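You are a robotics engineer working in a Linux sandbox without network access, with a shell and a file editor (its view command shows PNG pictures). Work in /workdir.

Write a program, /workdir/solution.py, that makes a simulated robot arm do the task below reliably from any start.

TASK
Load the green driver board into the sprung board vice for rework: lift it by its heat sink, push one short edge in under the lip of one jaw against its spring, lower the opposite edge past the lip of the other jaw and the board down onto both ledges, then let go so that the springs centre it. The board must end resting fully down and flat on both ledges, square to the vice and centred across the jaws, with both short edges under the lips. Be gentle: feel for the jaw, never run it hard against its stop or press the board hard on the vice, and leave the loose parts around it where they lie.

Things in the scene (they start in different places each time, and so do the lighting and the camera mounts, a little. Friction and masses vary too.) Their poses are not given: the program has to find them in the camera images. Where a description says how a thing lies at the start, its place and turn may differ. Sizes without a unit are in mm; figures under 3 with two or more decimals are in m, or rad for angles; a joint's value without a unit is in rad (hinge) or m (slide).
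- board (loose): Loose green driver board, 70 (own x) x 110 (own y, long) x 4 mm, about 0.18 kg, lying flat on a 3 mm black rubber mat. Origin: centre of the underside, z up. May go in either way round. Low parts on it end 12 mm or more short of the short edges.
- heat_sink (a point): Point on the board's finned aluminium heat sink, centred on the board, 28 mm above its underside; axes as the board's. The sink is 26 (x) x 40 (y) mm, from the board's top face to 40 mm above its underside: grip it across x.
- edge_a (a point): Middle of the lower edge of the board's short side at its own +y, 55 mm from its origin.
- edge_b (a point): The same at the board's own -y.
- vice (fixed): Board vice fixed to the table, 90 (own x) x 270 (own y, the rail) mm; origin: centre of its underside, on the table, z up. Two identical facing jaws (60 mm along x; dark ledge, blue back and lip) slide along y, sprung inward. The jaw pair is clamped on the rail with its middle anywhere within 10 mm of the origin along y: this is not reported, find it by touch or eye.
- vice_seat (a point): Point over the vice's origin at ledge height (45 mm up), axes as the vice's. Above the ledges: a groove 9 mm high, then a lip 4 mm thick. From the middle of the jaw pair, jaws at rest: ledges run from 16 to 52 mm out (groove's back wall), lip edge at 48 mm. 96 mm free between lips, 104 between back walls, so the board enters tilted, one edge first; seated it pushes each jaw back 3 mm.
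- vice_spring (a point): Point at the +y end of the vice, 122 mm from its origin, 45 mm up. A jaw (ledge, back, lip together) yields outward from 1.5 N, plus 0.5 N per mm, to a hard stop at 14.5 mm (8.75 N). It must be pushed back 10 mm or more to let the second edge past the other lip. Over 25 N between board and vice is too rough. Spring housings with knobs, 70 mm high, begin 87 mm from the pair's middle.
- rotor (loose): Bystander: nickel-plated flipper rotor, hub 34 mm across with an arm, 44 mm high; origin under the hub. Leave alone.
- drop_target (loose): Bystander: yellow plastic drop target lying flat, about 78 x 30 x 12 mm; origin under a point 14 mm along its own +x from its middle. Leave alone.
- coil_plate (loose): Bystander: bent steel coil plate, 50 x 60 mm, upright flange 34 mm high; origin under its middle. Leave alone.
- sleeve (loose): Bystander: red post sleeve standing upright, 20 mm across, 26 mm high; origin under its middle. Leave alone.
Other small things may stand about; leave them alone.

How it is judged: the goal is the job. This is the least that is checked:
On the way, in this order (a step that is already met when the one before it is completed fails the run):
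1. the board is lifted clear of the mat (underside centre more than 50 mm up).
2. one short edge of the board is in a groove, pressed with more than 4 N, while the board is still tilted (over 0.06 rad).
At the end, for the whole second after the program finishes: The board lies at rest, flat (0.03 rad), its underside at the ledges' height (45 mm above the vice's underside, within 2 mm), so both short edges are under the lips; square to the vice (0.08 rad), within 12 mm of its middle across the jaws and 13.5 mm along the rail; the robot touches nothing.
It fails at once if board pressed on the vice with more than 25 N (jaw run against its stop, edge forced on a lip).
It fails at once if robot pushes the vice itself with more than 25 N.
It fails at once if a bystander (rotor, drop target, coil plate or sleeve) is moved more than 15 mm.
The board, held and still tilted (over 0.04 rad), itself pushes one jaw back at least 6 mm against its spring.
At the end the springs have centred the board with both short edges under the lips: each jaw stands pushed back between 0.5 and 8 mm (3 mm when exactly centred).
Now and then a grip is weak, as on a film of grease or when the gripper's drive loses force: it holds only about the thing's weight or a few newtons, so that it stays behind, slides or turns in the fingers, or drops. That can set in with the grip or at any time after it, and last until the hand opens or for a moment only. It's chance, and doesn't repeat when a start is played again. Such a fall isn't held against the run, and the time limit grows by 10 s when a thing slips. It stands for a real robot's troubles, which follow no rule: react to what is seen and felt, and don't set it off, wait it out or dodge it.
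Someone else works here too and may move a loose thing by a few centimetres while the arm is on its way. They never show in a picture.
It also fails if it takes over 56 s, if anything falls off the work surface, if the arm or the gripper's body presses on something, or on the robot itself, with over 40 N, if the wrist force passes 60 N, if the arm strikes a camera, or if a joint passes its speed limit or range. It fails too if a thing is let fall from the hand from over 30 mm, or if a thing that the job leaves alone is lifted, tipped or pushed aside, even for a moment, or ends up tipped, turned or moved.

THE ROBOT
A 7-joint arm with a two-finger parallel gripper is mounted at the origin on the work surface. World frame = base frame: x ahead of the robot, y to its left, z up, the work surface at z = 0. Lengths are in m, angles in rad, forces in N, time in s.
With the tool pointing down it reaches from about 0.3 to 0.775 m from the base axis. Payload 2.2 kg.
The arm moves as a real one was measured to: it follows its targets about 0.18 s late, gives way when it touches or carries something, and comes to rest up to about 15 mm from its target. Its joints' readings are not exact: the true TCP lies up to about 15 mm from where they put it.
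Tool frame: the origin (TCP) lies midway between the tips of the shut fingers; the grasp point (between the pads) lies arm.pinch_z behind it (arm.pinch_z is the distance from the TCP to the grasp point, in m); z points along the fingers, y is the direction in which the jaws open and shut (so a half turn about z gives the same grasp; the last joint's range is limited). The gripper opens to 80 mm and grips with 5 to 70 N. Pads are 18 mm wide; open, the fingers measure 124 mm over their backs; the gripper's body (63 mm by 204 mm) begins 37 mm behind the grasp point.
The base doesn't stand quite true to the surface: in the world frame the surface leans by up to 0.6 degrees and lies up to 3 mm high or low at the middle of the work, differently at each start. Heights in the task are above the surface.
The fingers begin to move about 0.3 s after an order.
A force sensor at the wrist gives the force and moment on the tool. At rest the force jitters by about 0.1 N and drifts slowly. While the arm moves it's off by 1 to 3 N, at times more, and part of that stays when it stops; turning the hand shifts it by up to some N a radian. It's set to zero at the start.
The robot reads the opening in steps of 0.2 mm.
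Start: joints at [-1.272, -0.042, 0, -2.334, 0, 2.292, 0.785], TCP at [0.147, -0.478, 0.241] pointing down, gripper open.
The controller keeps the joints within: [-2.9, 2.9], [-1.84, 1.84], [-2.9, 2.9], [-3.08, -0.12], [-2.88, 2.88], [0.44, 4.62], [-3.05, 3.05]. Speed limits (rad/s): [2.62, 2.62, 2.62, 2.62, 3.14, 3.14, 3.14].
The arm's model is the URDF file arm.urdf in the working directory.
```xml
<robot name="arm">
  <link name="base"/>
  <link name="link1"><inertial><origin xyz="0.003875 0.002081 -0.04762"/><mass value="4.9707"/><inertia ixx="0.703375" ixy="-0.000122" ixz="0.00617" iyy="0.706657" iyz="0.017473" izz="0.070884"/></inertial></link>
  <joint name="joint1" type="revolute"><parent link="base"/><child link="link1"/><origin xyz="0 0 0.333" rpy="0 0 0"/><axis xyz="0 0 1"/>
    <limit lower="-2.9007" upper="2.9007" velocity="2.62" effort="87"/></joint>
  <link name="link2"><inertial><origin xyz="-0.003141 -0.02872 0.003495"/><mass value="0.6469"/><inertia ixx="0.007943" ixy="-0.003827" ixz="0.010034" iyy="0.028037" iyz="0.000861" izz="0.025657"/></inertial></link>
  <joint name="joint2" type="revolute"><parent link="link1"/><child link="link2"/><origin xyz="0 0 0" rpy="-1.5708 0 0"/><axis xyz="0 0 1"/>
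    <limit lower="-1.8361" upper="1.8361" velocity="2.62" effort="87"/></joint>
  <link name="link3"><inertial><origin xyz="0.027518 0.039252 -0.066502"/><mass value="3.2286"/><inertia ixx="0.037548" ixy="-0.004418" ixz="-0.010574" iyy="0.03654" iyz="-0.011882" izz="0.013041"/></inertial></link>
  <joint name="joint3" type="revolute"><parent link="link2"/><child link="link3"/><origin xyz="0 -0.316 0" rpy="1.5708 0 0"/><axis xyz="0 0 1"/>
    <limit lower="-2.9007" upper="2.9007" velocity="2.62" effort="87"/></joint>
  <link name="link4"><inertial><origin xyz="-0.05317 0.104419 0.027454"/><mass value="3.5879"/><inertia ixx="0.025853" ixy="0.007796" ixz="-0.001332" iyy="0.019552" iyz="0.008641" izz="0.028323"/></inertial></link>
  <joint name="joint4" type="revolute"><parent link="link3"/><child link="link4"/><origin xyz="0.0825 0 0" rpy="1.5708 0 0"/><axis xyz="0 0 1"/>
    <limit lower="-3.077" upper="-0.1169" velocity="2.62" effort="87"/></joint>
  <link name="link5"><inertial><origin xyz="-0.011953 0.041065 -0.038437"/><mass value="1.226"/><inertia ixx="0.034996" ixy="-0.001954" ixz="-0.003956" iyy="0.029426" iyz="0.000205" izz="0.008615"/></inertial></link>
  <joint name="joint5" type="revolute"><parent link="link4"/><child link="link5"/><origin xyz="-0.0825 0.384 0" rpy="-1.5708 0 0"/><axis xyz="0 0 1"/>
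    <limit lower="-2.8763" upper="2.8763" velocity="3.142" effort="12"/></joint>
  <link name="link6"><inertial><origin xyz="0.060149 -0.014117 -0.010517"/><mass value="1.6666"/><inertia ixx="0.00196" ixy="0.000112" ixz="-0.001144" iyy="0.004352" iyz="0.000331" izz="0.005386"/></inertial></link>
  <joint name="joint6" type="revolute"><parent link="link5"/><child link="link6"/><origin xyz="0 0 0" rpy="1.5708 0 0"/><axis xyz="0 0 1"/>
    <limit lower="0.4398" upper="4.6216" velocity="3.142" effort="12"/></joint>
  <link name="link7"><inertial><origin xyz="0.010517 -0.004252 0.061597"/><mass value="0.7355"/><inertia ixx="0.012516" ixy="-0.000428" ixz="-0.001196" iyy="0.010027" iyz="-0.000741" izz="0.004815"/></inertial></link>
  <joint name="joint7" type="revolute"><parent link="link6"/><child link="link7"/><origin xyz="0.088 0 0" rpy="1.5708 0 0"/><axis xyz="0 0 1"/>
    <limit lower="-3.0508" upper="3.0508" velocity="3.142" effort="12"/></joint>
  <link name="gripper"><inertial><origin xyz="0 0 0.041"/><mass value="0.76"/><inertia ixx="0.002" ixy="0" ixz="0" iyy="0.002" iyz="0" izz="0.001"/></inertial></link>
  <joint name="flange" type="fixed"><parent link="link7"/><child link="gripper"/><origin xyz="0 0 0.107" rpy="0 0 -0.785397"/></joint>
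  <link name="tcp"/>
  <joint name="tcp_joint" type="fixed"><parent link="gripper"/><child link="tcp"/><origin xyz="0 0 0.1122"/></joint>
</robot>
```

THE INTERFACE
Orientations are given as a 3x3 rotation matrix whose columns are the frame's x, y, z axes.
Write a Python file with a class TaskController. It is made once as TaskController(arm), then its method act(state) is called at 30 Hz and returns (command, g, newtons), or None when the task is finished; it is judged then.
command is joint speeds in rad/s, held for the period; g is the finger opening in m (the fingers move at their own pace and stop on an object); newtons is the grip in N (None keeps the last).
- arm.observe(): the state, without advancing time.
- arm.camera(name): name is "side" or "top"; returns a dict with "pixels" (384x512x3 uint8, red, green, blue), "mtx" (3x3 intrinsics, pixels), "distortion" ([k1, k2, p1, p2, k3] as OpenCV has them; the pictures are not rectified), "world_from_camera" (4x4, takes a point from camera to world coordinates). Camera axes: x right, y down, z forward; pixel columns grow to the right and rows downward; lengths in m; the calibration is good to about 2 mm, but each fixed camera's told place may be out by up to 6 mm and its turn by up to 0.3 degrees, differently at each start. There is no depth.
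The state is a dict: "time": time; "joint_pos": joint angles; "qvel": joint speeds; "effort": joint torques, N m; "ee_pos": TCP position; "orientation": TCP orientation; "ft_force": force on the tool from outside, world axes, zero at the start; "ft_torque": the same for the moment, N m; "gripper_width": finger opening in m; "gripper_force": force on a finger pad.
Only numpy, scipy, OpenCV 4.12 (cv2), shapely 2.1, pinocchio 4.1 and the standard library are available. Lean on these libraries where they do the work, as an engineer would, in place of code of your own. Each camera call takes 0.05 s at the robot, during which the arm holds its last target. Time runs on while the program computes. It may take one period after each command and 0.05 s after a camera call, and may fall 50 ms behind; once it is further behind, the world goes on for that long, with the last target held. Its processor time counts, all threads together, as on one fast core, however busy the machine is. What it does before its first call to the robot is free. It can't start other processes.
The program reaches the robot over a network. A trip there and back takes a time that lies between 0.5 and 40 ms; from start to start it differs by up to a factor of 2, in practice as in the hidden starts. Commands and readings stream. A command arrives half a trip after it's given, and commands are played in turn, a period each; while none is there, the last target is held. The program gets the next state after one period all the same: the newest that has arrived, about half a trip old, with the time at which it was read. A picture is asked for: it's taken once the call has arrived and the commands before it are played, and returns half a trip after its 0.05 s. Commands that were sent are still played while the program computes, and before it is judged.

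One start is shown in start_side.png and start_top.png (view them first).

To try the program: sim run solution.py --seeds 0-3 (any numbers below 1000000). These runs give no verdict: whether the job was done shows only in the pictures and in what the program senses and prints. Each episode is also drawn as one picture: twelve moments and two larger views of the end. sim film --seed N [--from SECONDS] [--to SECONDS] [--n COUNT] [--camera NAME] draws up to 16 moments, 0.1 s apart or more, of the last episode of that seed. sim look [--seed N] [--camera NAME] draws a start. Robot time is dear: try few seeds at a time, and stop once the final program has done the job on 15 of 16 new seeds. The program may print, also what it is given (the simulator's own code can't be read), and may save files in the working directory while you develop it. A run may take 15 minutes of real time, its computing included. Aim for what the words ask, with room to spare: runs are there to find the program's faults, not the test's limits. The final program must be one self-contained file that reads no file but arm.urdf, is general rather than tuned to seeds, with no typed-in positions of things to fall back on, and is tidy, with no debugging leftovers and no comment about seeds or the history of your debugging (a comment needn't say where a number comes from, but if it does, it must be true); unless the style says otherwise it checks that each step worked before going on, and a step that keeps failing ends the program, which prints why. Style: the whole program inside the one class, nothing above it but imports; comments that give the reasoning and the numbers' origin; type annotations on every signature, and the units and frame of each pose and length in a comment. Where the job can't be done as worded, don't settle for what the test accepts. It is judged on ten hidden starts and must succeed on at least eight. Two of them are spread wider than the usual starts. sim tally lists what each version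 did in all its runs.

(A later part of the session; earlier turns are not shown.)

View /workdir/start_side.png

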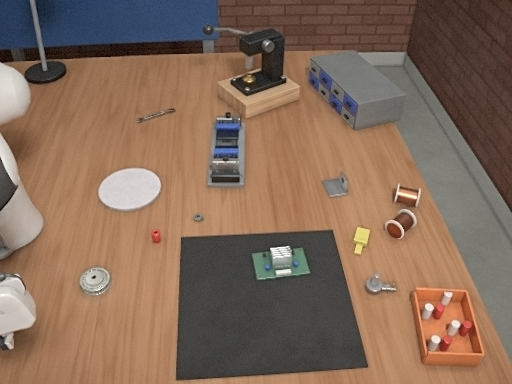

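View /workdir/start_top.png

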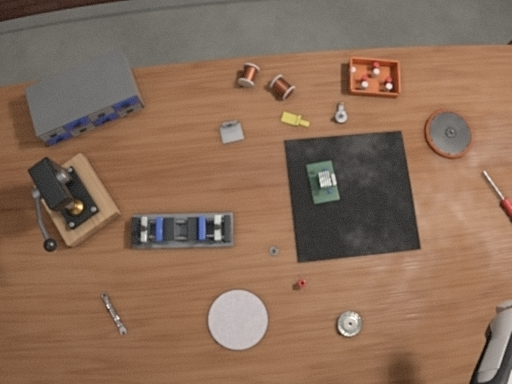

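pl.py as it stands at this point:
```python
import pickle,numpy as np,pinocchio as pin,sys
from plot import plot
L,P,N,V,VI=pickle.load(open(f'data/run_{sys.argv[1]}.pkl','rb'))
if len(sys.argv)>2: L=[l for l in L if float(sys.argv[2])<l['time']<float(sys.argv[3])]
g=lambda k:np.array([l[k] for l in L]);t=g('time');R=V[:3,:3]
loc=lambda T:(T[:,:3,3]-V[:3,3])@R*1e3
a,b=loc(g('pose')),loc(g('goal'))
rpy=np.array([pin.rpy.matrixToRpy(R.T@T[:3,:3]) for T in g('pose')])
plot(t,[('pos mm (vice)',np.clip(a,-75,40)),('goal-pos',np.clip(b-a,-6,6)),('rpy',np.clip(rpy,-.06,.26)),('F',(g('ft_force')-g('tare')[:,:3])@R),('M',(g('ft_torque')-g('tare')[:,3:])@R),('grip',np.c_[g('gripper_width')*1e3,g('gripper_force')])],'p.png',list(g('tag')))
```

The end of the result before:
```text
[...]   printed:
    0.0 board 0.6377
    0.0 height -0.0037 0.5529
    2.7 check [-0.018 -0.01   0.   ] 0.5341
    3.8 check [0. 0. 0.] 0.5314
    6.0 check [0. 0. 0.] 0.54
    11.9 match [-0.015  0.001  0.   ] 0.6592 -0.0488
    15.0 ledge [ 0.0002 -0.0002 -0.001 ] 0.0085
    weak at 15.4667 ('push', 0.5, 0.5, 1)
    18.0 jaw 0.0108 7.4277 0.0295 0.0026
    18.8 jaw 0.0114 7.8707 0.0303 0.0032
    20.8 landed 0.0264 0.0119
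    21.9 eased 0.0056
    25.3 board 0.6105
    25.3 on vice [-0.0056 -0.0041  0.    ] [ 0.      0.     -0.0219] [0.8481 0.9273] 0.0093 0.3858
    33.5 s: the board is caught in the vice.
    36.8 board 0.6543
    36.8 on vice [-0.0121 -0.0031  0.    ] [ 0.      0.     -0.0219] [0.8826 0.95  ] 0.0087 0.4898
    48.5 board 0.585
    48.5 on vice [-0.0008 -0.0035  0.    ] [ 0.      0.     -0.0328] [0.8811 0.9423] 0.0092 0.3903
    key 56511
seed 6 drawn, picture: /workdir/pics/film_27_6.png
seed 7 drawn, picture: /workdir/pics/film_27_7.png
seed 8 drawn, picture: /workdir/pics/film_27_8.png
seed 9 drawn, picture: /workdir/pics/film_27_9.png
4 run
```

```bash
cd /workdir; python3 pl.py 22080 24 50; sim film --seed 7 --from 27 --to 35 --n 12; sim tally | tail -5
```

View /workdir/p.png

```text
picture: /workdir/pics/part_0_7.png
version 5, dev.py: 2 runs, on seeds 4-5; peak wrist force 9 N, highest fall 0 mm, largest shift of a thing to be left alone 0 mm
version 6, dev.py: 4 runs, on seeds 0-3; peak wrist force 9 N, highest fall 0 mm, largest shift of a thing to be left alone 0 mm
version 7, dev.py: 3 runs, on seeds 0-2; peak wrist force 9 N, highest fall 0 mm, largest shift of a thing to be left alone 0 mm
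version 8, weak.py: 4 runs, on seeds 6-9; peak wrist force 10 N, highest fall 7 mm, largest shift of a thing to be left alone 0 mm
The program as it stands hasn't run.
```

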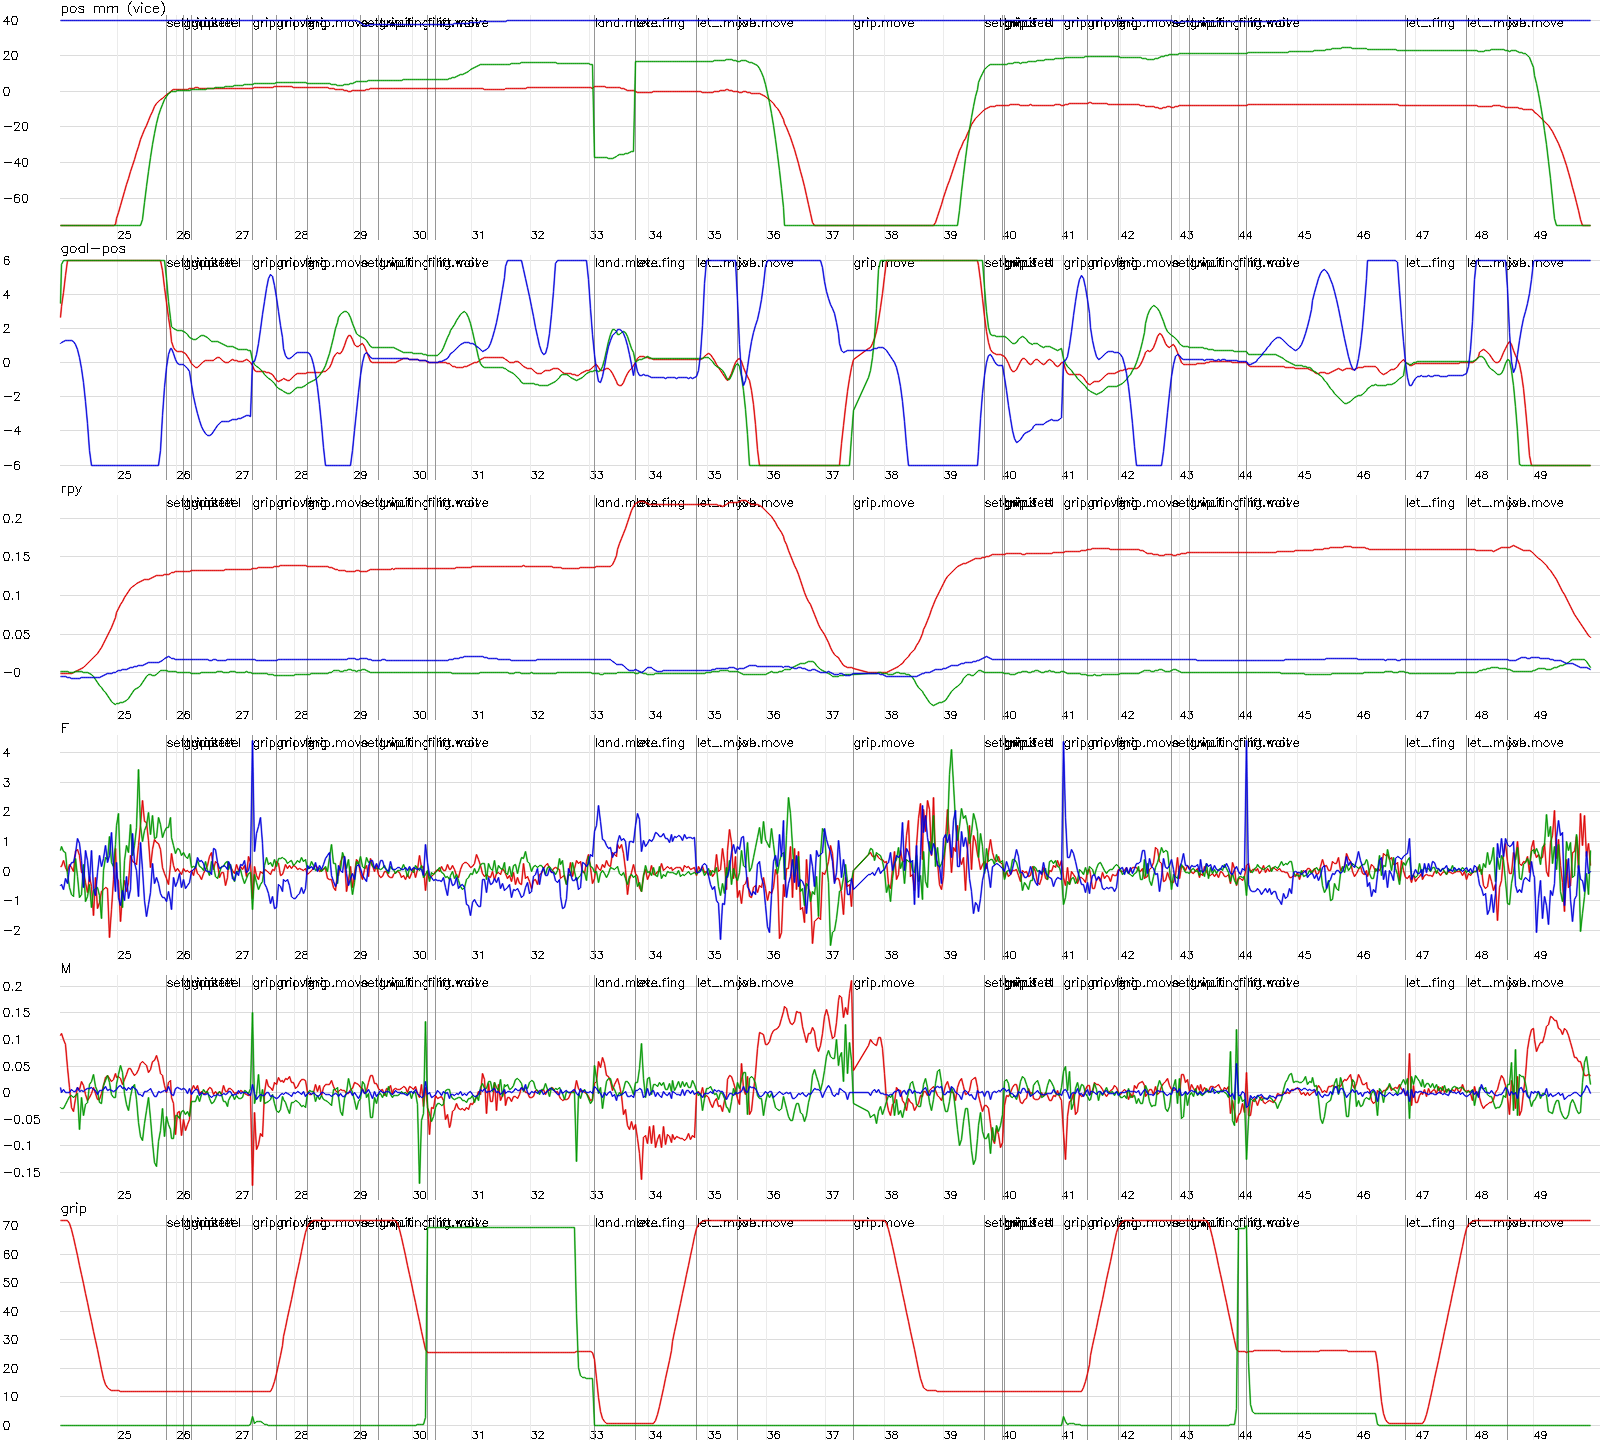

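```bash
cd /workdir; python3 - <<'E'
import pickle,glob,numpy as np,cv2
from solution import TaskController as T
class A: pinch_z=.0088
c=T(A())
for f in sorted(glob.glob('data/start_*')):
    d=pickle.load(open(f,'rb'));o=[]
    for n in('top','side'):
        v=d[n]
        for im,a in((c._blue(v),(.0515,(-.055,.055),c.LIP_HALF)),(c._green(v),(.007,(0.,),c.BOARD_HALF))):
            p,s=c._search(v,im,*a);im=im.copy();cv2.circle(im,tuple(c._project(v,p.translation).astype(int).tolist()),38,0,-1);o+=['%.2f/%.2f'%(s,c._search(v,im,*a)[1])]
    print(f[11:16],*o)
E
cat solution.py
```

```text
22080 0.78/0.23 0.65/0.19 0.62/0.17 0.59/0.24
26348 0.80/0.40 0.74/0.19 0.68/0.49 0.70/0.29
37440 0.79/0.25 0.61/0.22 0.65/0.28 0.63/0.35
56511 0.71/0.22 0.64/0.22 0.51/0.16 0.56/0.34
66460 0.73/0.41 0.60/0.20 0.62/0.27 0.62/0.21
69216 0.67/0.34 0.57/0.15 0.66/0.39 0.66/0.23
69597 0.80/0.30 0.69/0.20 0.62/0.34 0.64/0.35
70805 0.63/0.35 0.68/0.23 0.45/0.39 0.64/0.24
73860 0.73/0.32 0.66/0.18 0.49/0.29 0.55/0.31
76332 0.74/0.14 0.72/0.18 0.61/0.16 0.67/0.21
86377 0.76/0.14 0.65/0.23 0.47/0.12 0.50/0.29
95527 0.77/0.43 0.67/0.25 0.47/0.38 0.63/0.24
from collections import deque
from typing import Any, Generator, Optional

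import cv2
import numpy as np
import pinocchio as pin
from scipy.ndimage import map_coordinates
from scipy.optimize import least_squares


class TaskController:
    """Loads the driver board into the sprung vice: coarse by eye, fine by touch.

    Units are m, rad, N and s. A pose is a pin.SE3 in the world frame unless said otherwise.
    Board frame: origin under its middle, y along its length, z up.
    Vice frame: origin midway between the jaws at ledge height, z up, y along the rail and away
    from the side camera. The board goes in under the near (-y) lip, which that camera can watch.
    Hand frame: origin at the TCP, axes parallel to those of a squarely gripped board.

    The steps are generators that yield once per control period and return whether they worked.
    """

    Step = Generator[None, None, Any]
    DT = 1 / 30  # s, control period
    UP = np.array([0.0, 0.0, 1.0])

    # Sizes from the task description, m.
    BOARD_HALF = (0.035, 0.055)  # along board x and y
    BOARD_THICK = 0.004
    MAT_THICK = 0.003
    SINK_TOP = 0.040  # above the board's underside
    SINK_WIDTH = 0.026
    SINK_GRIP = 0.028  # grip height above the board's underside
    LEDGE_HEIGHT = 0.045  # above the table
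    LIP_TOP = 0.013  # above the ledges
    LIP_EDGE = 0.048  # from the vice frame's origin, jaw at rest
    BACK_WALL = 0.052  # likewise
    SEATED_TRAVEL = 0.003  # of each jaw, with the board centred
    PRELOAD = 1.5  # N, at which a jaw begins to yield
    SPRING_RATE = 500.0  # N/m
    LIP_HALF = (0.030, 0.007)  # blue top along vice x and y; y measured in rectified pictures

    # The plan.
    TILT = 0.23  # rad; the raised end clears the far lip from 0.16 on
    LANDING = 0.033  # m from the vice origin: middle of the open ledge (16 to 48 mm)
    PUSH_TRAVEL = 0.0122  # m; midway between the 10 mm needed and the 14.5 mm stop
    LEDGE_PRESS = 2.5  # N; keeps the edge on its ledge against the back wall's friction
    GRIP_FORCE = 70.0  # N; only pad friction keeps the board from pivoting
    OPEN = 0.072  # m; 23 mm to spare on each side of the sink
    PROBE = 0.012  # m; an opening that cannot straddle the sink but widens the feeler
    CARRY_HEIGHT = 0.105  # m, underside above the table; the vice's knobs reach 70 mm
    LOOKOUT = np.array([0.28, -0.17, 0.26])  # m, world; TCP with the arm out of both views
    OFF_CENTRE = 0.009  # m across the jaws, beyond which a seated board is slid back
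    ATTEMPTS = 4
    TIME_LIMIT = 56.0  # s

    # The arm's own servo, fitted to logged joint torques: a joint spring plus a Cartesian
    # spring, and dry friction that leaves the TCP 5 to 10 mm short unless compensated.
    JOINT_STIFFNESS = np.array([45.0, 42.0, 52.0, 20.0, 38.0, 31.0, 14.5])  # N m/rad
    TOOL_STIFFNESS = np.array([355.0] * 3 + [4.5] * 3)  # N/m, then N m/rad
    JOINT_FRICTION = np.array([0.75, 1.15, 0.9, 1.0, 0.75, 0.58, 0.5])  # N m
    DRIVEN = [0, 1, 3, 4, 5, 6]  # joint 3 stays put, which settles the redundancy
    SHORTFALL = 0.006  # m; the true TCP is usually this much nearer the base than read (measured)
    SENSOR_HEIGHT = 0.22  # m, hand z of the point that the wrist's moments refer to (measured)
    HAND_MOMENT = 2.1  # N m per rad of tilt, from the weight of hand and board (measured)
    # Swaps x and y and flips z: tool axes to hand axes, and back.
    TOOL_TO_HAND = np.array([[0.0, 1.0, 0.0], [1.0, 0.0, 0.0], [0.0, 0.0, -1.0]])

    def __init__(self, arm: Any) -> None:
        self.arm = arm
        self.model = pin.buildModelFromUrdf("arm.urdf")
        self.data = self.model.createData()
        self.tcp = self.model.getFrameId("tcp")
        self.tip_height = self.SINK_GRIP - arm.pinch_z  # m, TCP above a held board's underside
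        self.opening = self.PROBE  # m, ordered finger opening
        self.state: dict = {}
        self.wrenches: deque = deque(maxlen=8)  # latest wrist readings, N and N m, world axes
        self.tare = np.zeros(6)  # wrist reading when touching nothing
        self.point = np.zeros(3)  # m, hand frame: the point that is steered
        self.goal = pin.SE3.Identity()  # where that point and the hand's axes should be
        self.press: Optional[np.ndarray] = None  # N, on the near jaw and down; set = force control
        self.lip_at_rest = -self.LIP_EDGE  # m, vice y of the near lip's edge in the side view
        self.q_goal = np.zeros(7)  # rad, joints for self.goal
        self.q_due = np.zeros(7)  # rad, q_goal after the arm's normal lag
        self.q_sent = np.zeros(7)  # rad, the target that the commands add up to
        self.q_past: deque = deque(maxlen=3)
        self.bias = np.zeros(7)  # N m, integral term: payload and leftover friction
        self.vice = pin.SE3.Identity()  # mean of both cameras
        self.vice_in: dict[str, pin.SE3] = {}  # as each camera has it
        self.height_error = 0.0  # m, height by the joint readings less height above the table
        self.bare_lips, self.bare_spacing = np.ones(2), 0.0  # _lips of the empty vice
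        self.sideways = 0.0  # m along vice x, still to be made up while sliding on the ledge
        self.job = self._job()

    def act(self, state: dict) -> Optional[tuple[np.ndarray, float, float]]:
        first = not self.state
        self.state = state
        self.wrenches.append(np.r_[state["ft_force"], state["ft_torque"]])
        if first:
            self.q_goal = np.array(state["joint_pos"])
            self.q_sent = self.q_goal.copy()
            self._halt()
        try:
            next(self.job)
        except StopIteration:
            return None
        return self._servo(), self.opening, self.GRIP_FORCE

    # ------------------------------------------------------------------ the job

    def _job(self) -> Step:
        """Look, grip, insert; whatever goes wrong, let go and start from a fresh look."""
        views = self._views()
        if not self._find_vice(views):
            print("Stopping: the vice was not found.")
            return
        let_go = 0.0  # m, vice x of the hand, by the joint readings, when it last opened
        for attempt in range(self.ATTEMPTS + 1):
            found = self._find_board(views)
            if found is None:
                print("Stopping: the board was not found.")
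                return
            board, side_board, seated = found
            across = self.vice.actInv(board.translation)[0]  # m, off the jaws' middle
            no_time_to_slide = self.state["time"] > self.TIME_LIMIT - 13.0
            if seated and abs(across) < (0.012 if no_time_to_slide else self.OFF_CENTRE):
                print(f"Done: the board is under both lips, {1e3 * abs(across):.0f} mm off centre.")
                return
            if attempt == self.ATTEMPTS:
                break
            felt_seated = False
            if (yield from self._grip(board, side_board)):
                if seated:  # it cannot be lifted, but it slides along the grooves
                    slide = let_go - across - self.vice.actInv(self.goal.translation)[0]
                    yield from self._move(self._moved(self.goal, slide * self.vice.rotation[:, 0]), 1.2)
                    yield from self._settle()
                elif (yield from self._lift(board)):
                    felt_seated = yield from self._insert()
                let_go = self.vice.actInv(self.state["ee_pos"])[0]
            yield from self._let_go()
            if felt_seated and self.state["time"] > self.TIME_LIMIT - 3.5:
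                print("Done: both ledges were felt; there is no time left for a last look.")
                return
            yield from self._move(pin.SE3(self.vice.rotation, self.LOOKOUT), limit=np.inf)
            views = self._views()
        print(f"Stopping: the board is not in place after {self.ATTEMPTS} attempts.")

    def _grip(self, board: pin.SE3, side_board: pin.SE3) -> Step:
        """Grip the sink. side_board is the same pose as the side camera alone has it."""
        self.opening = self.PROBE
        hover = 0.027  # m, fingertips over the sink
        outward = board.translation * [1.0, 1.0, 0.0]
        board = self._moved(board, self.SHORTFALL * outward / np.linalg.norm(outward))
        for arch in (0.04, 0.0, 0.0):  # follow the board if someone shifts it meanwhile
            above = board * self._shift(z=self.SINK_TOP + hover)
            if not (yield from self._move(above, arch=arch)):
                return self._fail("the hand met something on its way to the board")
            yield from self._settle()
            shift = self._displacement(side_board)
            if shift is None:
                return self._fail("the board is no longer where it was seen")
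            if not shift.any():
                break
            board, side_board = self._moved(board, shift), self._moved(side_board, shift)
        else:
            return self._fail("the board keeps moving")

        # Heights may be 15 mm out, more than the sink forgives: feel for its top first.
        if not (yield from self._feel(-board.rotation[:, 2], speed=0.018, reach=0.046, force=1.8)):
            return self._fail("the heat sink was not felt")
        descent = above.translation[2] - self._pose().translation[2]
        top = above * self._shift(z=-descent / board.rotation[2, 2])
        self.height_error = hover - descent

        self.opening = self.OPEN  # the fingers start 0.3 s later, when they are clear
        yield from self._move(top * self._shift(z=0.006), 0.4)
        yield from self._fingers()
        shift = self._displacement(side_board)
        if shift is None or shift.any():
            return self._fail("the board has been moved")
        if not (yield from self._move(top * self._shift(z=self.tip_height - self.SINK_TOP), 0.9, limit=6.0)):
            return self._fail("the fingers met something beside the heat sink")
        yield from self._settle()
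        self.opening = 0.0
        yield from self._fingers()
        if abs(self.state["gripper_width"] - self.SINK_WIDTH) > 0.005:
            return self._fail("the fingers did not close on the heat sink")
        return True

    def _lift(self, board: pin.SE3) -> Step:
        """Raise the gripped board from its pose to the carrying height."""
        if self._on_vice(board):  # an edge may be under a lip: draw it out first
            low_end = -np.sign(board.rotation[2, 1])
            reach = low_end * self.vice.actInv(board.translation)[1] + self.BOARD_HALF[1]
            back = -low_end * max(0.0, reach - self.LIP_EDGE + 0.008) * self.vice.rotation[:, 1]
            freed = yield from self._move(self._moved(self.goal, back + 0.002 * self.UP), 0.8, limit=8.0)
            if not (freed and (yield from self._move(self._moved(self.goal, 0.014 * self.UP), 1.0, limit=6.0))):
                return self._fail("the board is caught in the vice")
        height = self.goal.translation[2] - self.tip_height - self.height_error
        yield from self._move(self._moved(self.goal, (self.CARRY_HEIGHT - height) * self.UP), 0.9, limit=np.inf)
        return self._holding() or self._fail("the board slipped out on lifting")

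    def _insert(self) -> Step:
        """Take the held board to the vice and seat it."""
        if not (yield from self._land_edge()):
            if self._holding():  # never open the hand in mid-air
                yield from self._wait(0.3)
                yield from self._feel(-self.UP, speed=0.020, reach=0.12, force=2.5)
            return False
        self.press = np.array([self.PRELOAD + self.SPRING_RATE * self.PUSH_TRAVEL, self.LEDGE_PRESS])
        lowered = (yield from self._push_jaw()) and (yield from self._lower())
        # Let the spring back gently: the far jaw takes over its force near the centred place.
        self.press[0] = 0.0
        for _ in range(60):
            yield
            if self._force(3) @ self.vice.rotation[:, 1] < 2.0 or not self._holding():
                break
        self.note("eased", self.lip_at_rest - self._near_lip(self.arm.camera("side")))
        self.press = None
        return lowered

    def _land_edge(self) -> Step:
        """Tilt the board and set its leading edge on the near ledge, short of the lip."""
        # Steer the upper corner of that edge, which is what meets the groove's back wall.
        edge = np.array([0.0, -self.BOARD_HALF[1], self.BOARD_THICK])  # m, board frame
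        self._steer(edge - self.tip_height * self.UP)
        tilted = self.vice.rotation @ pin.rpy.rpyToMatrix(self.TILT, 0.0, 0.0)
        landing = self.vice.act(np.array([0.0, -self.LANDING, self.BOARD_THICK]))
        landing[2] += self.height_error
        high = landing + (self.CARRY_HEIGHT - self.LEDGE_HEIGHT) * self.UP
        clear = yield from self._move(pin.SE3(tilted, high))
        if clear and self._holding():
            clear = yield from self._move(pin.SE3(tilted, landing + 0.028 * self.UP), 0.9, limit=6.0)
            yield from self._settle()
        if not self._holding():
            return self._fail("the board dropped on the way")
        if not clear:
            return self._fail("the board met something above the vice")

        # Board and jaws in one camera: its errors and the arm's drop out together.
        expected = self._moved(self._pose() * self._shift(*-edge), -self.height_error * self.UP)
        view = self.arm.camera("side")
        shift, score = self._locate(view, expected, reach=0.036)
        self.lip_at_rest = self._near_lip(view)
        self.note("match", shift, score, self.lip_at_rest)
        if score == 0.0:
            self._fail("the held board was not seen clearly, going by touch alone")
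        else:
            landing += self.vice_in["side"].translation - self.vice.translation - shift
        yield from self._move(pin.SE3(tilted, landing + 0.018 * self.UP), 0.8, limit=6.0)
        yield from self._settle()
        yield from self._wait(0.15)  # a quiet reading: the whole insertion rests on this zero
        if not (yield from self._feel(-self.UP, speed=0.012, reach=0.034, force=1.3)):
            return self._fail("the ledge was not felt")
        self.note("ledge", self._pose().translation - landing, self.height_error)
        # An early touch means that the board was lower, so further along the line of sight.
        sight = landing - view["world_from_camera"][:3, 3]
        early = self._pose().translation[2] - landing[2]
< truncated lines 271-548 >
...red, green, blue = cv2.split(view["pixels"].astype(np.float32))
        return (blue - (red + green) / 2) / 60

    @staticmethod
    def _outline(centres: tuple, half: tuple) -> tuple[np.ndarray, np.ndarray]:
        """Points (m) and outward normals round rectangles centred along a thing's own y."""
        points, normals = [], []
        for centre in centres:
            for axis in (0, 1):
                length = half[1 - axis] - 0.004  # blur rounds the corners
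                for side in (-1.0, 1.0):
                    normal = side * np.eye(3)[axis]
                    for along in np.linspace(-length, length, 2 + int(length / 0.002)):
                        points.append(half[axis] * normal + along * np.eye(3)[1 - axis] + [0.0, centre, 0.0])
                        normals.append(normal)
        return np.array(points), np.array(normals)

    def _search(self, view: dict, image: np.ndarray, height: float, centres: tuple,
                half: tuple) -> tuple[pin.SE3, float]:
        """Best place and heading for level rectangles at a height (m), and their contrast."""
        cell = 0.004  # m; the map covers the arm's reach in front of its base
        x, y = np.meshgrid(np.arange(0.2, 0.86, cell), np.arange(-0.56, 0.56, cell))
        plan = np.clip(self._sample(view, image, np.dstack([x, y, np.full_like(x, height)])), 0.0, 1.0)
        u, v = np.meshgrid(np.arange(-22, 23) * cell, np.arange(-22, 23) * cell)
        best, pose = -np.inf, pin.SE3.Identity()
        for yaw in np.arange(24) * np.pi / 24:
            across, along = u * np.cos(yaw) + v * np.sin(yaw), v * np.cos(yaw) - u * np.sin(yaw)
            out = np.min([np.maximum(abs(across) - half[0], abs(along - c) - half[1]) for c in centres], axis=0)
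            inner, outer = (out < 0) & (out > -0.014), (out > 0.002) & (out < 0.014)
            kernel = (inner / inner.sum() - outer / outer.sum()).astype(np.float32)
            _, score, _, (column, row) = cv2.minMaxLoc(cv2.filter2D(plan, -1, kernel))
            if score > best:
                place = np.array([x[row, column], y[row, column], height])
                best, pose = score, pin.SE3(pin.rpy.rpyToMatrix(0.0, 0.0, yaw), place)
        return pose, best

    def _refine(self, view: dict, image: np.ndarray, pose: pin.SE3, centres: tuple, half: tuple) -> pin.SE3:
        """Fit the rectangles' place and heading to the image's edges, to a fraction of a pixel."""
        points, normals = self._outline(centres, half)
        for span in (0.008, 0.005, 0.004):  # m, searched to each side of an edge
            levers, outward = points @ pose.rotation.T, normals @ pose.rotation.T
            steps = np.arange(-span, span + 1e-6, 0.0005)
            lines = pose.translation + levers[:, None] + outward[:, None] * steps[:, None]
            blur = 0.002 * outward[:, None]
            drop = self._sample(view, image, lines - blur) - self._sample(view, image, lines + blur)
            peak = drop.max(axis=1)
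            weights = np.maximum(drop - 0.6 * peak[:, None], 0.0) + 1e-9
            clear = peak >= 0.35 * np.percentile(peak, 70)
            offsets = (weights @ steps / weights.sum(axis=1))[clear]
            effect = np.c_[outward[:, :2], np.cross(levers, outward)[:, 2]][clear]
            dx, dy, turn = least_squares(lambda p: 1e3 * (effect @ p - offsets), np.zeros(3), loss="soft_l1").x
            pose = pin.SE3(pin.exp3(turn * self.UP) @ pose.rotation, pose.translation + [dx, dy, 0.0])
        return pose

    def _facing(self, pose: pin.SE3, direction: np.ndarray) -> pin.SE3:
        """The pose or its half turn, whichever has its y axis toward a world direction."""
        if pose.rotation[:, 1] @ direction >= 0:
            return pose
        return pin.SE3(pose.rotation * [-1.0, -1.0, 1.0], pose.translation)

    def _find_vice(self, views: dict[str, dict]) -> bool:
        """Find the jaw pair by its two blue lips."""
        middle = self.LIP_EDGE + self.LIP_HALF[1]
        lips = ((-middle, middle), self.LIP_HALF)
        height = self.LEDGE_HEIGHT + self.LIP_TOP / 2  # the sides are blue too
        guesses = [self._search(view, self._blue(view), height, *lips) for view in views.values()]
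        pose, score = guesses[0] if guesses[0][1] > 0.4 else guesses[1]
        if score < 0.3:
            return False
        pose = self._facing(pose, pose.translation - views["side"]["world_from_camera"][:3, 3])
        for (name, view), (guess, _) in zip(views.items(), guesses):
            agrees = np.linalg.norm(guess.translation - pose.translation) < 0.035
            start = self._facing(guess, pose.rotation[:, 1]) if agrees else pose
            self.vice_in[name] = self._refine(view, self._blue(view), start, *lips) * self._shift(z=-self.LIP_TOP / 2)
        # From the side, the near lip's inner edge is the sharpest mark along the rail.
        self.vice_in["side"] *= self._shift(y=self._near_lip(views["side"]) + self.LIP_EDGE)
        self.bare_lips, self.bare_spacing = self._lips(views["top"])
        self.vice = pin.SE3.Interpolate(self.vice_in["top"], self.vice_in["side"], 0.4)
        return True

    def _find_board(self, views: dict[str, dict]) -> Optional[tuple[pin.SE3, pin.SE3, bool]]:
        """The board's pose, the same as the side camera has it, and whether it is seated."""
        shape = ((0.0,), self.BOARD_HALF)
        top, side = views["top"], views["side"]
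        face = self.MAT_THICK + self.BOARD_THICK  # m, height of the top face on the mat
        pose, score = self._search(top, self._green(top), face, *shape)
        self.note("board", score)
        if score < 0.25:
            return None
        # The top camera gives a line of sight; see first whether it passes between the jaws.
        sight = top["world_from_camera"][:3, 3] - pose.translation
        sight /= sight[2]
        raised = self._moved(pose, (self.LEDGE_HEIGHT + self.LIP_TOP / 2 - self.MAT_THICK) * sight)
        x, y, _ = self.vice_in["top"].actInv(raised.translation)
        if abs(x) < 0.035 and abs(y) < 0.05:
            return self._board_on_vice(top, self._facing(raised, self.vice.rotation[:, 1]))

        # A dropped board may lie on something else: cross both lines of sight for its height.
        to_side = self.vice_in["side"].translation - self.vice_in["top"].translation
        seen, score = self._search(side, self._green(side), face, *shape)
        rays = np.c_[sight, seen.translation - side["world_from_camera"][:3, 3]]
        apart = seen.translation - to_side - pose.translation
        lengths = np.linalg.lstsq(rays, apart, rcond=None)[0]
        self.note("height", lengths[0], score)
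        if score > 0.25 and 0.012 < lengths[0] < 0.09 and np.linalg.norm(rays @ lengths - apart) < 0.015:
            pose = self._moved(pose, lengths[0] * sight)

        # Of the two grasps take the one that leaves the last joint near the middle of its range.
        radial = pose.translation * [1.0, 1.0, 0.0]
        pose = self._refine(top, self._green(top), self._facing(pose, pin.exp3(1.3 * self.UP) @ radial), *shape)
        side_pose = self._refine(side, self._green(side), self._moved(pose, to_side), *shape)
        to_underside = self._shift(z=-self.BOARD_THICK)
        return pin.SE3.Interpolate(pose, side_pose, 0.4) * to_underside, side_pose * to_underside, False

    def _lips(self, top: dict) -> tuple[np.ndarray, float]:
        """How much blue the near and the far lip show from above, whatever the shade, and the
        distance (m) between the middles of the two patches."""
        across, along = np.meshgrid(np.linspace(-0.02, 0.02, 9), np.arange(0.040, 0.080, 0.001))
        strips = np.stack([np.dstack([across, end * along, np.full_like(along, self.LIP_TOP)]) for end in (-1, 1)])
        vice = self.vice_in["top"]
        image = np.maximum(self._blue(top), 0.0) / (top["pixels"][..., 2] + 10.0)
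        blue = self._sample(top, image, strips @ vice.rotation.T + vice.translation).sum(axis=2)
        amounts = blue.sum(axis=1) + 1e-9
        return amounts, float((blue @ along[:, 0] / amounts).sum())

    def _board_on_vice(self, top: dict, face: pin.SE3) -> tuple[pin.SE3, pin.SE3, bool]:
        """As _find_board, from a rough pose of the top face of a board that lies on the vice."""
        vice = self.vice_in["top"]
        local = vice.actInv(face)
        x, y, _ = local.translation
        yaw = pin.rpy.matrixToRpy(local.rotation)[2]
        # An end that lies on a lip hides half or more of its blue; one on the ledge hides none.
        amounts, spacing = self._lips(top)
        near_up, far_up = amounts < 0.72 * self.bare_lips
        tilt, height = 0.0, self.LIP_TOP * (near_up and far_up)
        if near_up != far_up:  # it runs from one ledge to the other lip's inner corner
            end = 1.0 if far_up else -1.0
            tilt = end * np.arctan(self.LIP_TOP / (self.BOARD_HALF[1] + self.LIP_EDGE - end * y))
            height = self.BOARD_HALF[1] * abs(np.sin(tilt))
        best = 0.0
        for heading in yaw + np.linspace(-0.12, 0.12, 5):
            guess = vice * pin.SE3(pin.rpy.rpyToMatrix(tilt, 0.0, heading), np.array([x, y, height]))
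            shift, score = self._locate(top, guess, reach=0.012)
            if score >= best:
                best, local = score, vice.actInv(self._moved(guess, shift))
        self.note("on vice", local.translation, pin.rpy.matrixToRpy(local.rotation), amounts / self.bare_lips, spacing - self.bare_spacing, best)
        # Seated, it spreads the jaws by 6 mm; caught on the face of a lip, by 10 mm.
        seated = not (near_up or far_up) and 0.003 < spacing - self.bare_spacing < 0.009
        return self.vice * local, self.vice_in["side"] * local, seated

    def _visible_outline(self, view: dict, board: pin.SE3) -> tuple[np.ndarray, np.ndarray]:
        """World points (m) and outward normals of the board's outline that the hand does not hide."""
        points, normals = self._outline((0.0,), self.BOARD_HALF)
        points, normals = points @ board.rotation.T + board.translation, normals @ board.rotation.T
        # Where a side face is turned to the camera its lower edge is the outline, else its upper.
        averted = normals @ (view["world_from_camera"][:3, 3] - board.translation) < 0
        points[averted] += self.BOARD_THICK * board.rotation[:, 2]
        hand = self._moved(self._pose() * self._shift(*-self.point), -self.height_error * self.UP)
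        pixels = self._project(view, points)
        visible = np.ones(len(points), bool)
        # Half width, half depth, bottom and top (m, hand frame) of the body and of the fingers.
        fingers = self.state["gripper_width"] / 2 + 0.02
        for x, y, low, high in ((0.107, 0.037, 0.041, 0.2), (fingers, 0.014, 0.0, 0.05)):
            corners = np.array([[i * x, j * y, z] for i in (-1, 1) for j in (-1, 1) for z in (low, high)])
            hull = cv2.convexHull(np.float32(self._project(view, corners @ hand.rotation.T + hand.translation)))
            visible &= [cv2.pointPolygonTest(hull, tuple(pixel), False) < 0 for pixel in pixels]
        return points[visible], normals[visible]

    @staticmethod
    def _grid(reach: float, step: float) -> np.ndarray:
        """Level shifts (m, world) up to reach each way, shaped to broadcast over points."""
        steps = np.arange(-reach, reach + step / 2, step)
        return np.stack(np.meshgrid(steps, steps, [0.0]), axis=-1).reshape(-1, 1, 3)

    def _locate(self, view: dict, expected: pin.SE3, reach: float) -> tuple[np.ndarray, float]:
        """Level shift (m, world), up to reach, from the board's expected pose to where the view
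        has it against the cluttered vice, and the match's score: 0 if no board is seen."""
        points, normals = self._visible_outline(view, expected)
        red, green, blue = cv2.split(view["pixels"].astype(np.float32))
        # Green in proportion to brightness, since the board hangs in the hand's shadow.
        tint = np.clip((green - np.maximum(red, blue)) / (0.06 * green + 1.0), 0.0, 1.0)
        shifts = self._grid(reach, 0.003)
        inside = self._sample(view, tint, points - 0.010 * normals + shifts)
        outside = self._sample(view, tint, points + 0.006 * normals + shifts)
        rough = (inside - outside).mean(axis=1)
        if rough.max() < 0.25:
            return np.zeros(3), 0.0
        # Colour bleeds over about 7 mm in these pictures, brightness does not: let steps in
        # brightness place the outline, but only where there is green within and none without.
        shifts = shifts[rough.argmax()] + self._grid(0.010, 0.001)
        gate = self._sample(view, tint, points - 0.010 * normals + shifts)
        gate *= 1.0 - self._sample(view, tint, points + 0.007 * normals + shifts)
        steps = []
        for image, half_gap in ((np.log(red + green + blue + 30.0), 0.0015), ((green - red) / 40, 0.003)):
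            steps.append(self._sample(view, image, points - half_gap * normals + shifts)
                         - self._sample(view, image, points + half_gap * normals + shifts))
        fine = (gate * (np.tanh(3.0 * abs(steps[0])) + np.tanh(steps[1]))).mean(axis=1)
        return shifts[fine.argmax(), 0], float(fine.max())

    def _displacement(self, side_board: pin.SE3) -> Optional[np.ndarray]:
        """How far (m, world) the board has been shifted since the side camera had it at a pose:
        zero for less than 5 mm, None if it is not seen nearby with the same heading."""
        if self._on_vice(side_board):  # the lips hide its outline
            return np.zeros(3)
        view = self.arm.camera("side")
        points, normals = self._visible_outline(view, side_board)
        image, shifts = self._green(view), self._grid(0.060, 0.002)
        inside = self._sample(view, image, points - 0.003 * normals + shifts)
        scores = np.tanh(1.5 * (inside - self._sample(view, image, points + 0.003 * normals + shifts))).mean(axis=1)
        shift = shifts[scores.argmax(), 0]
        self.note("check", shift, scores.max())
        if np.linalg.norm(shift) < 0.005:
            return np.zeros(3) if scores.max() > 0.3 else None
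        return shift if scores.max() > 0.45 else None

    def _on_vice(self, board: pin.SE3) -> bool:
        return board.translation[2] > self.LEDGE_HEIGHT / 2

    def _near_lip(self, view: dict) -> float:
        """Where the near lip's inner edge is along the rail (m, vice frame), by the side camera."""
        across, along = np.meshgrid(np.linspace(-0.022, 0.022, 12), np.arange(-0.072, -0.034, 0.0005))
        strip = np.dstack([across, along, np.full_like(along, self.LIP_TOP)])
        vice = self.vice_in["side"]
        blue = self._sample(view, self._blue(view), strip @ vice.rotation.T + vice.translation).mean(axis=1)
        drop = blue[:-8] - blue[8:]
        weights = np.maximum(drop - 0.5 * drop.max(), 0.0) + 1e-9
        return float(weights @ along[4:-4, 0] / weights.sum())
```

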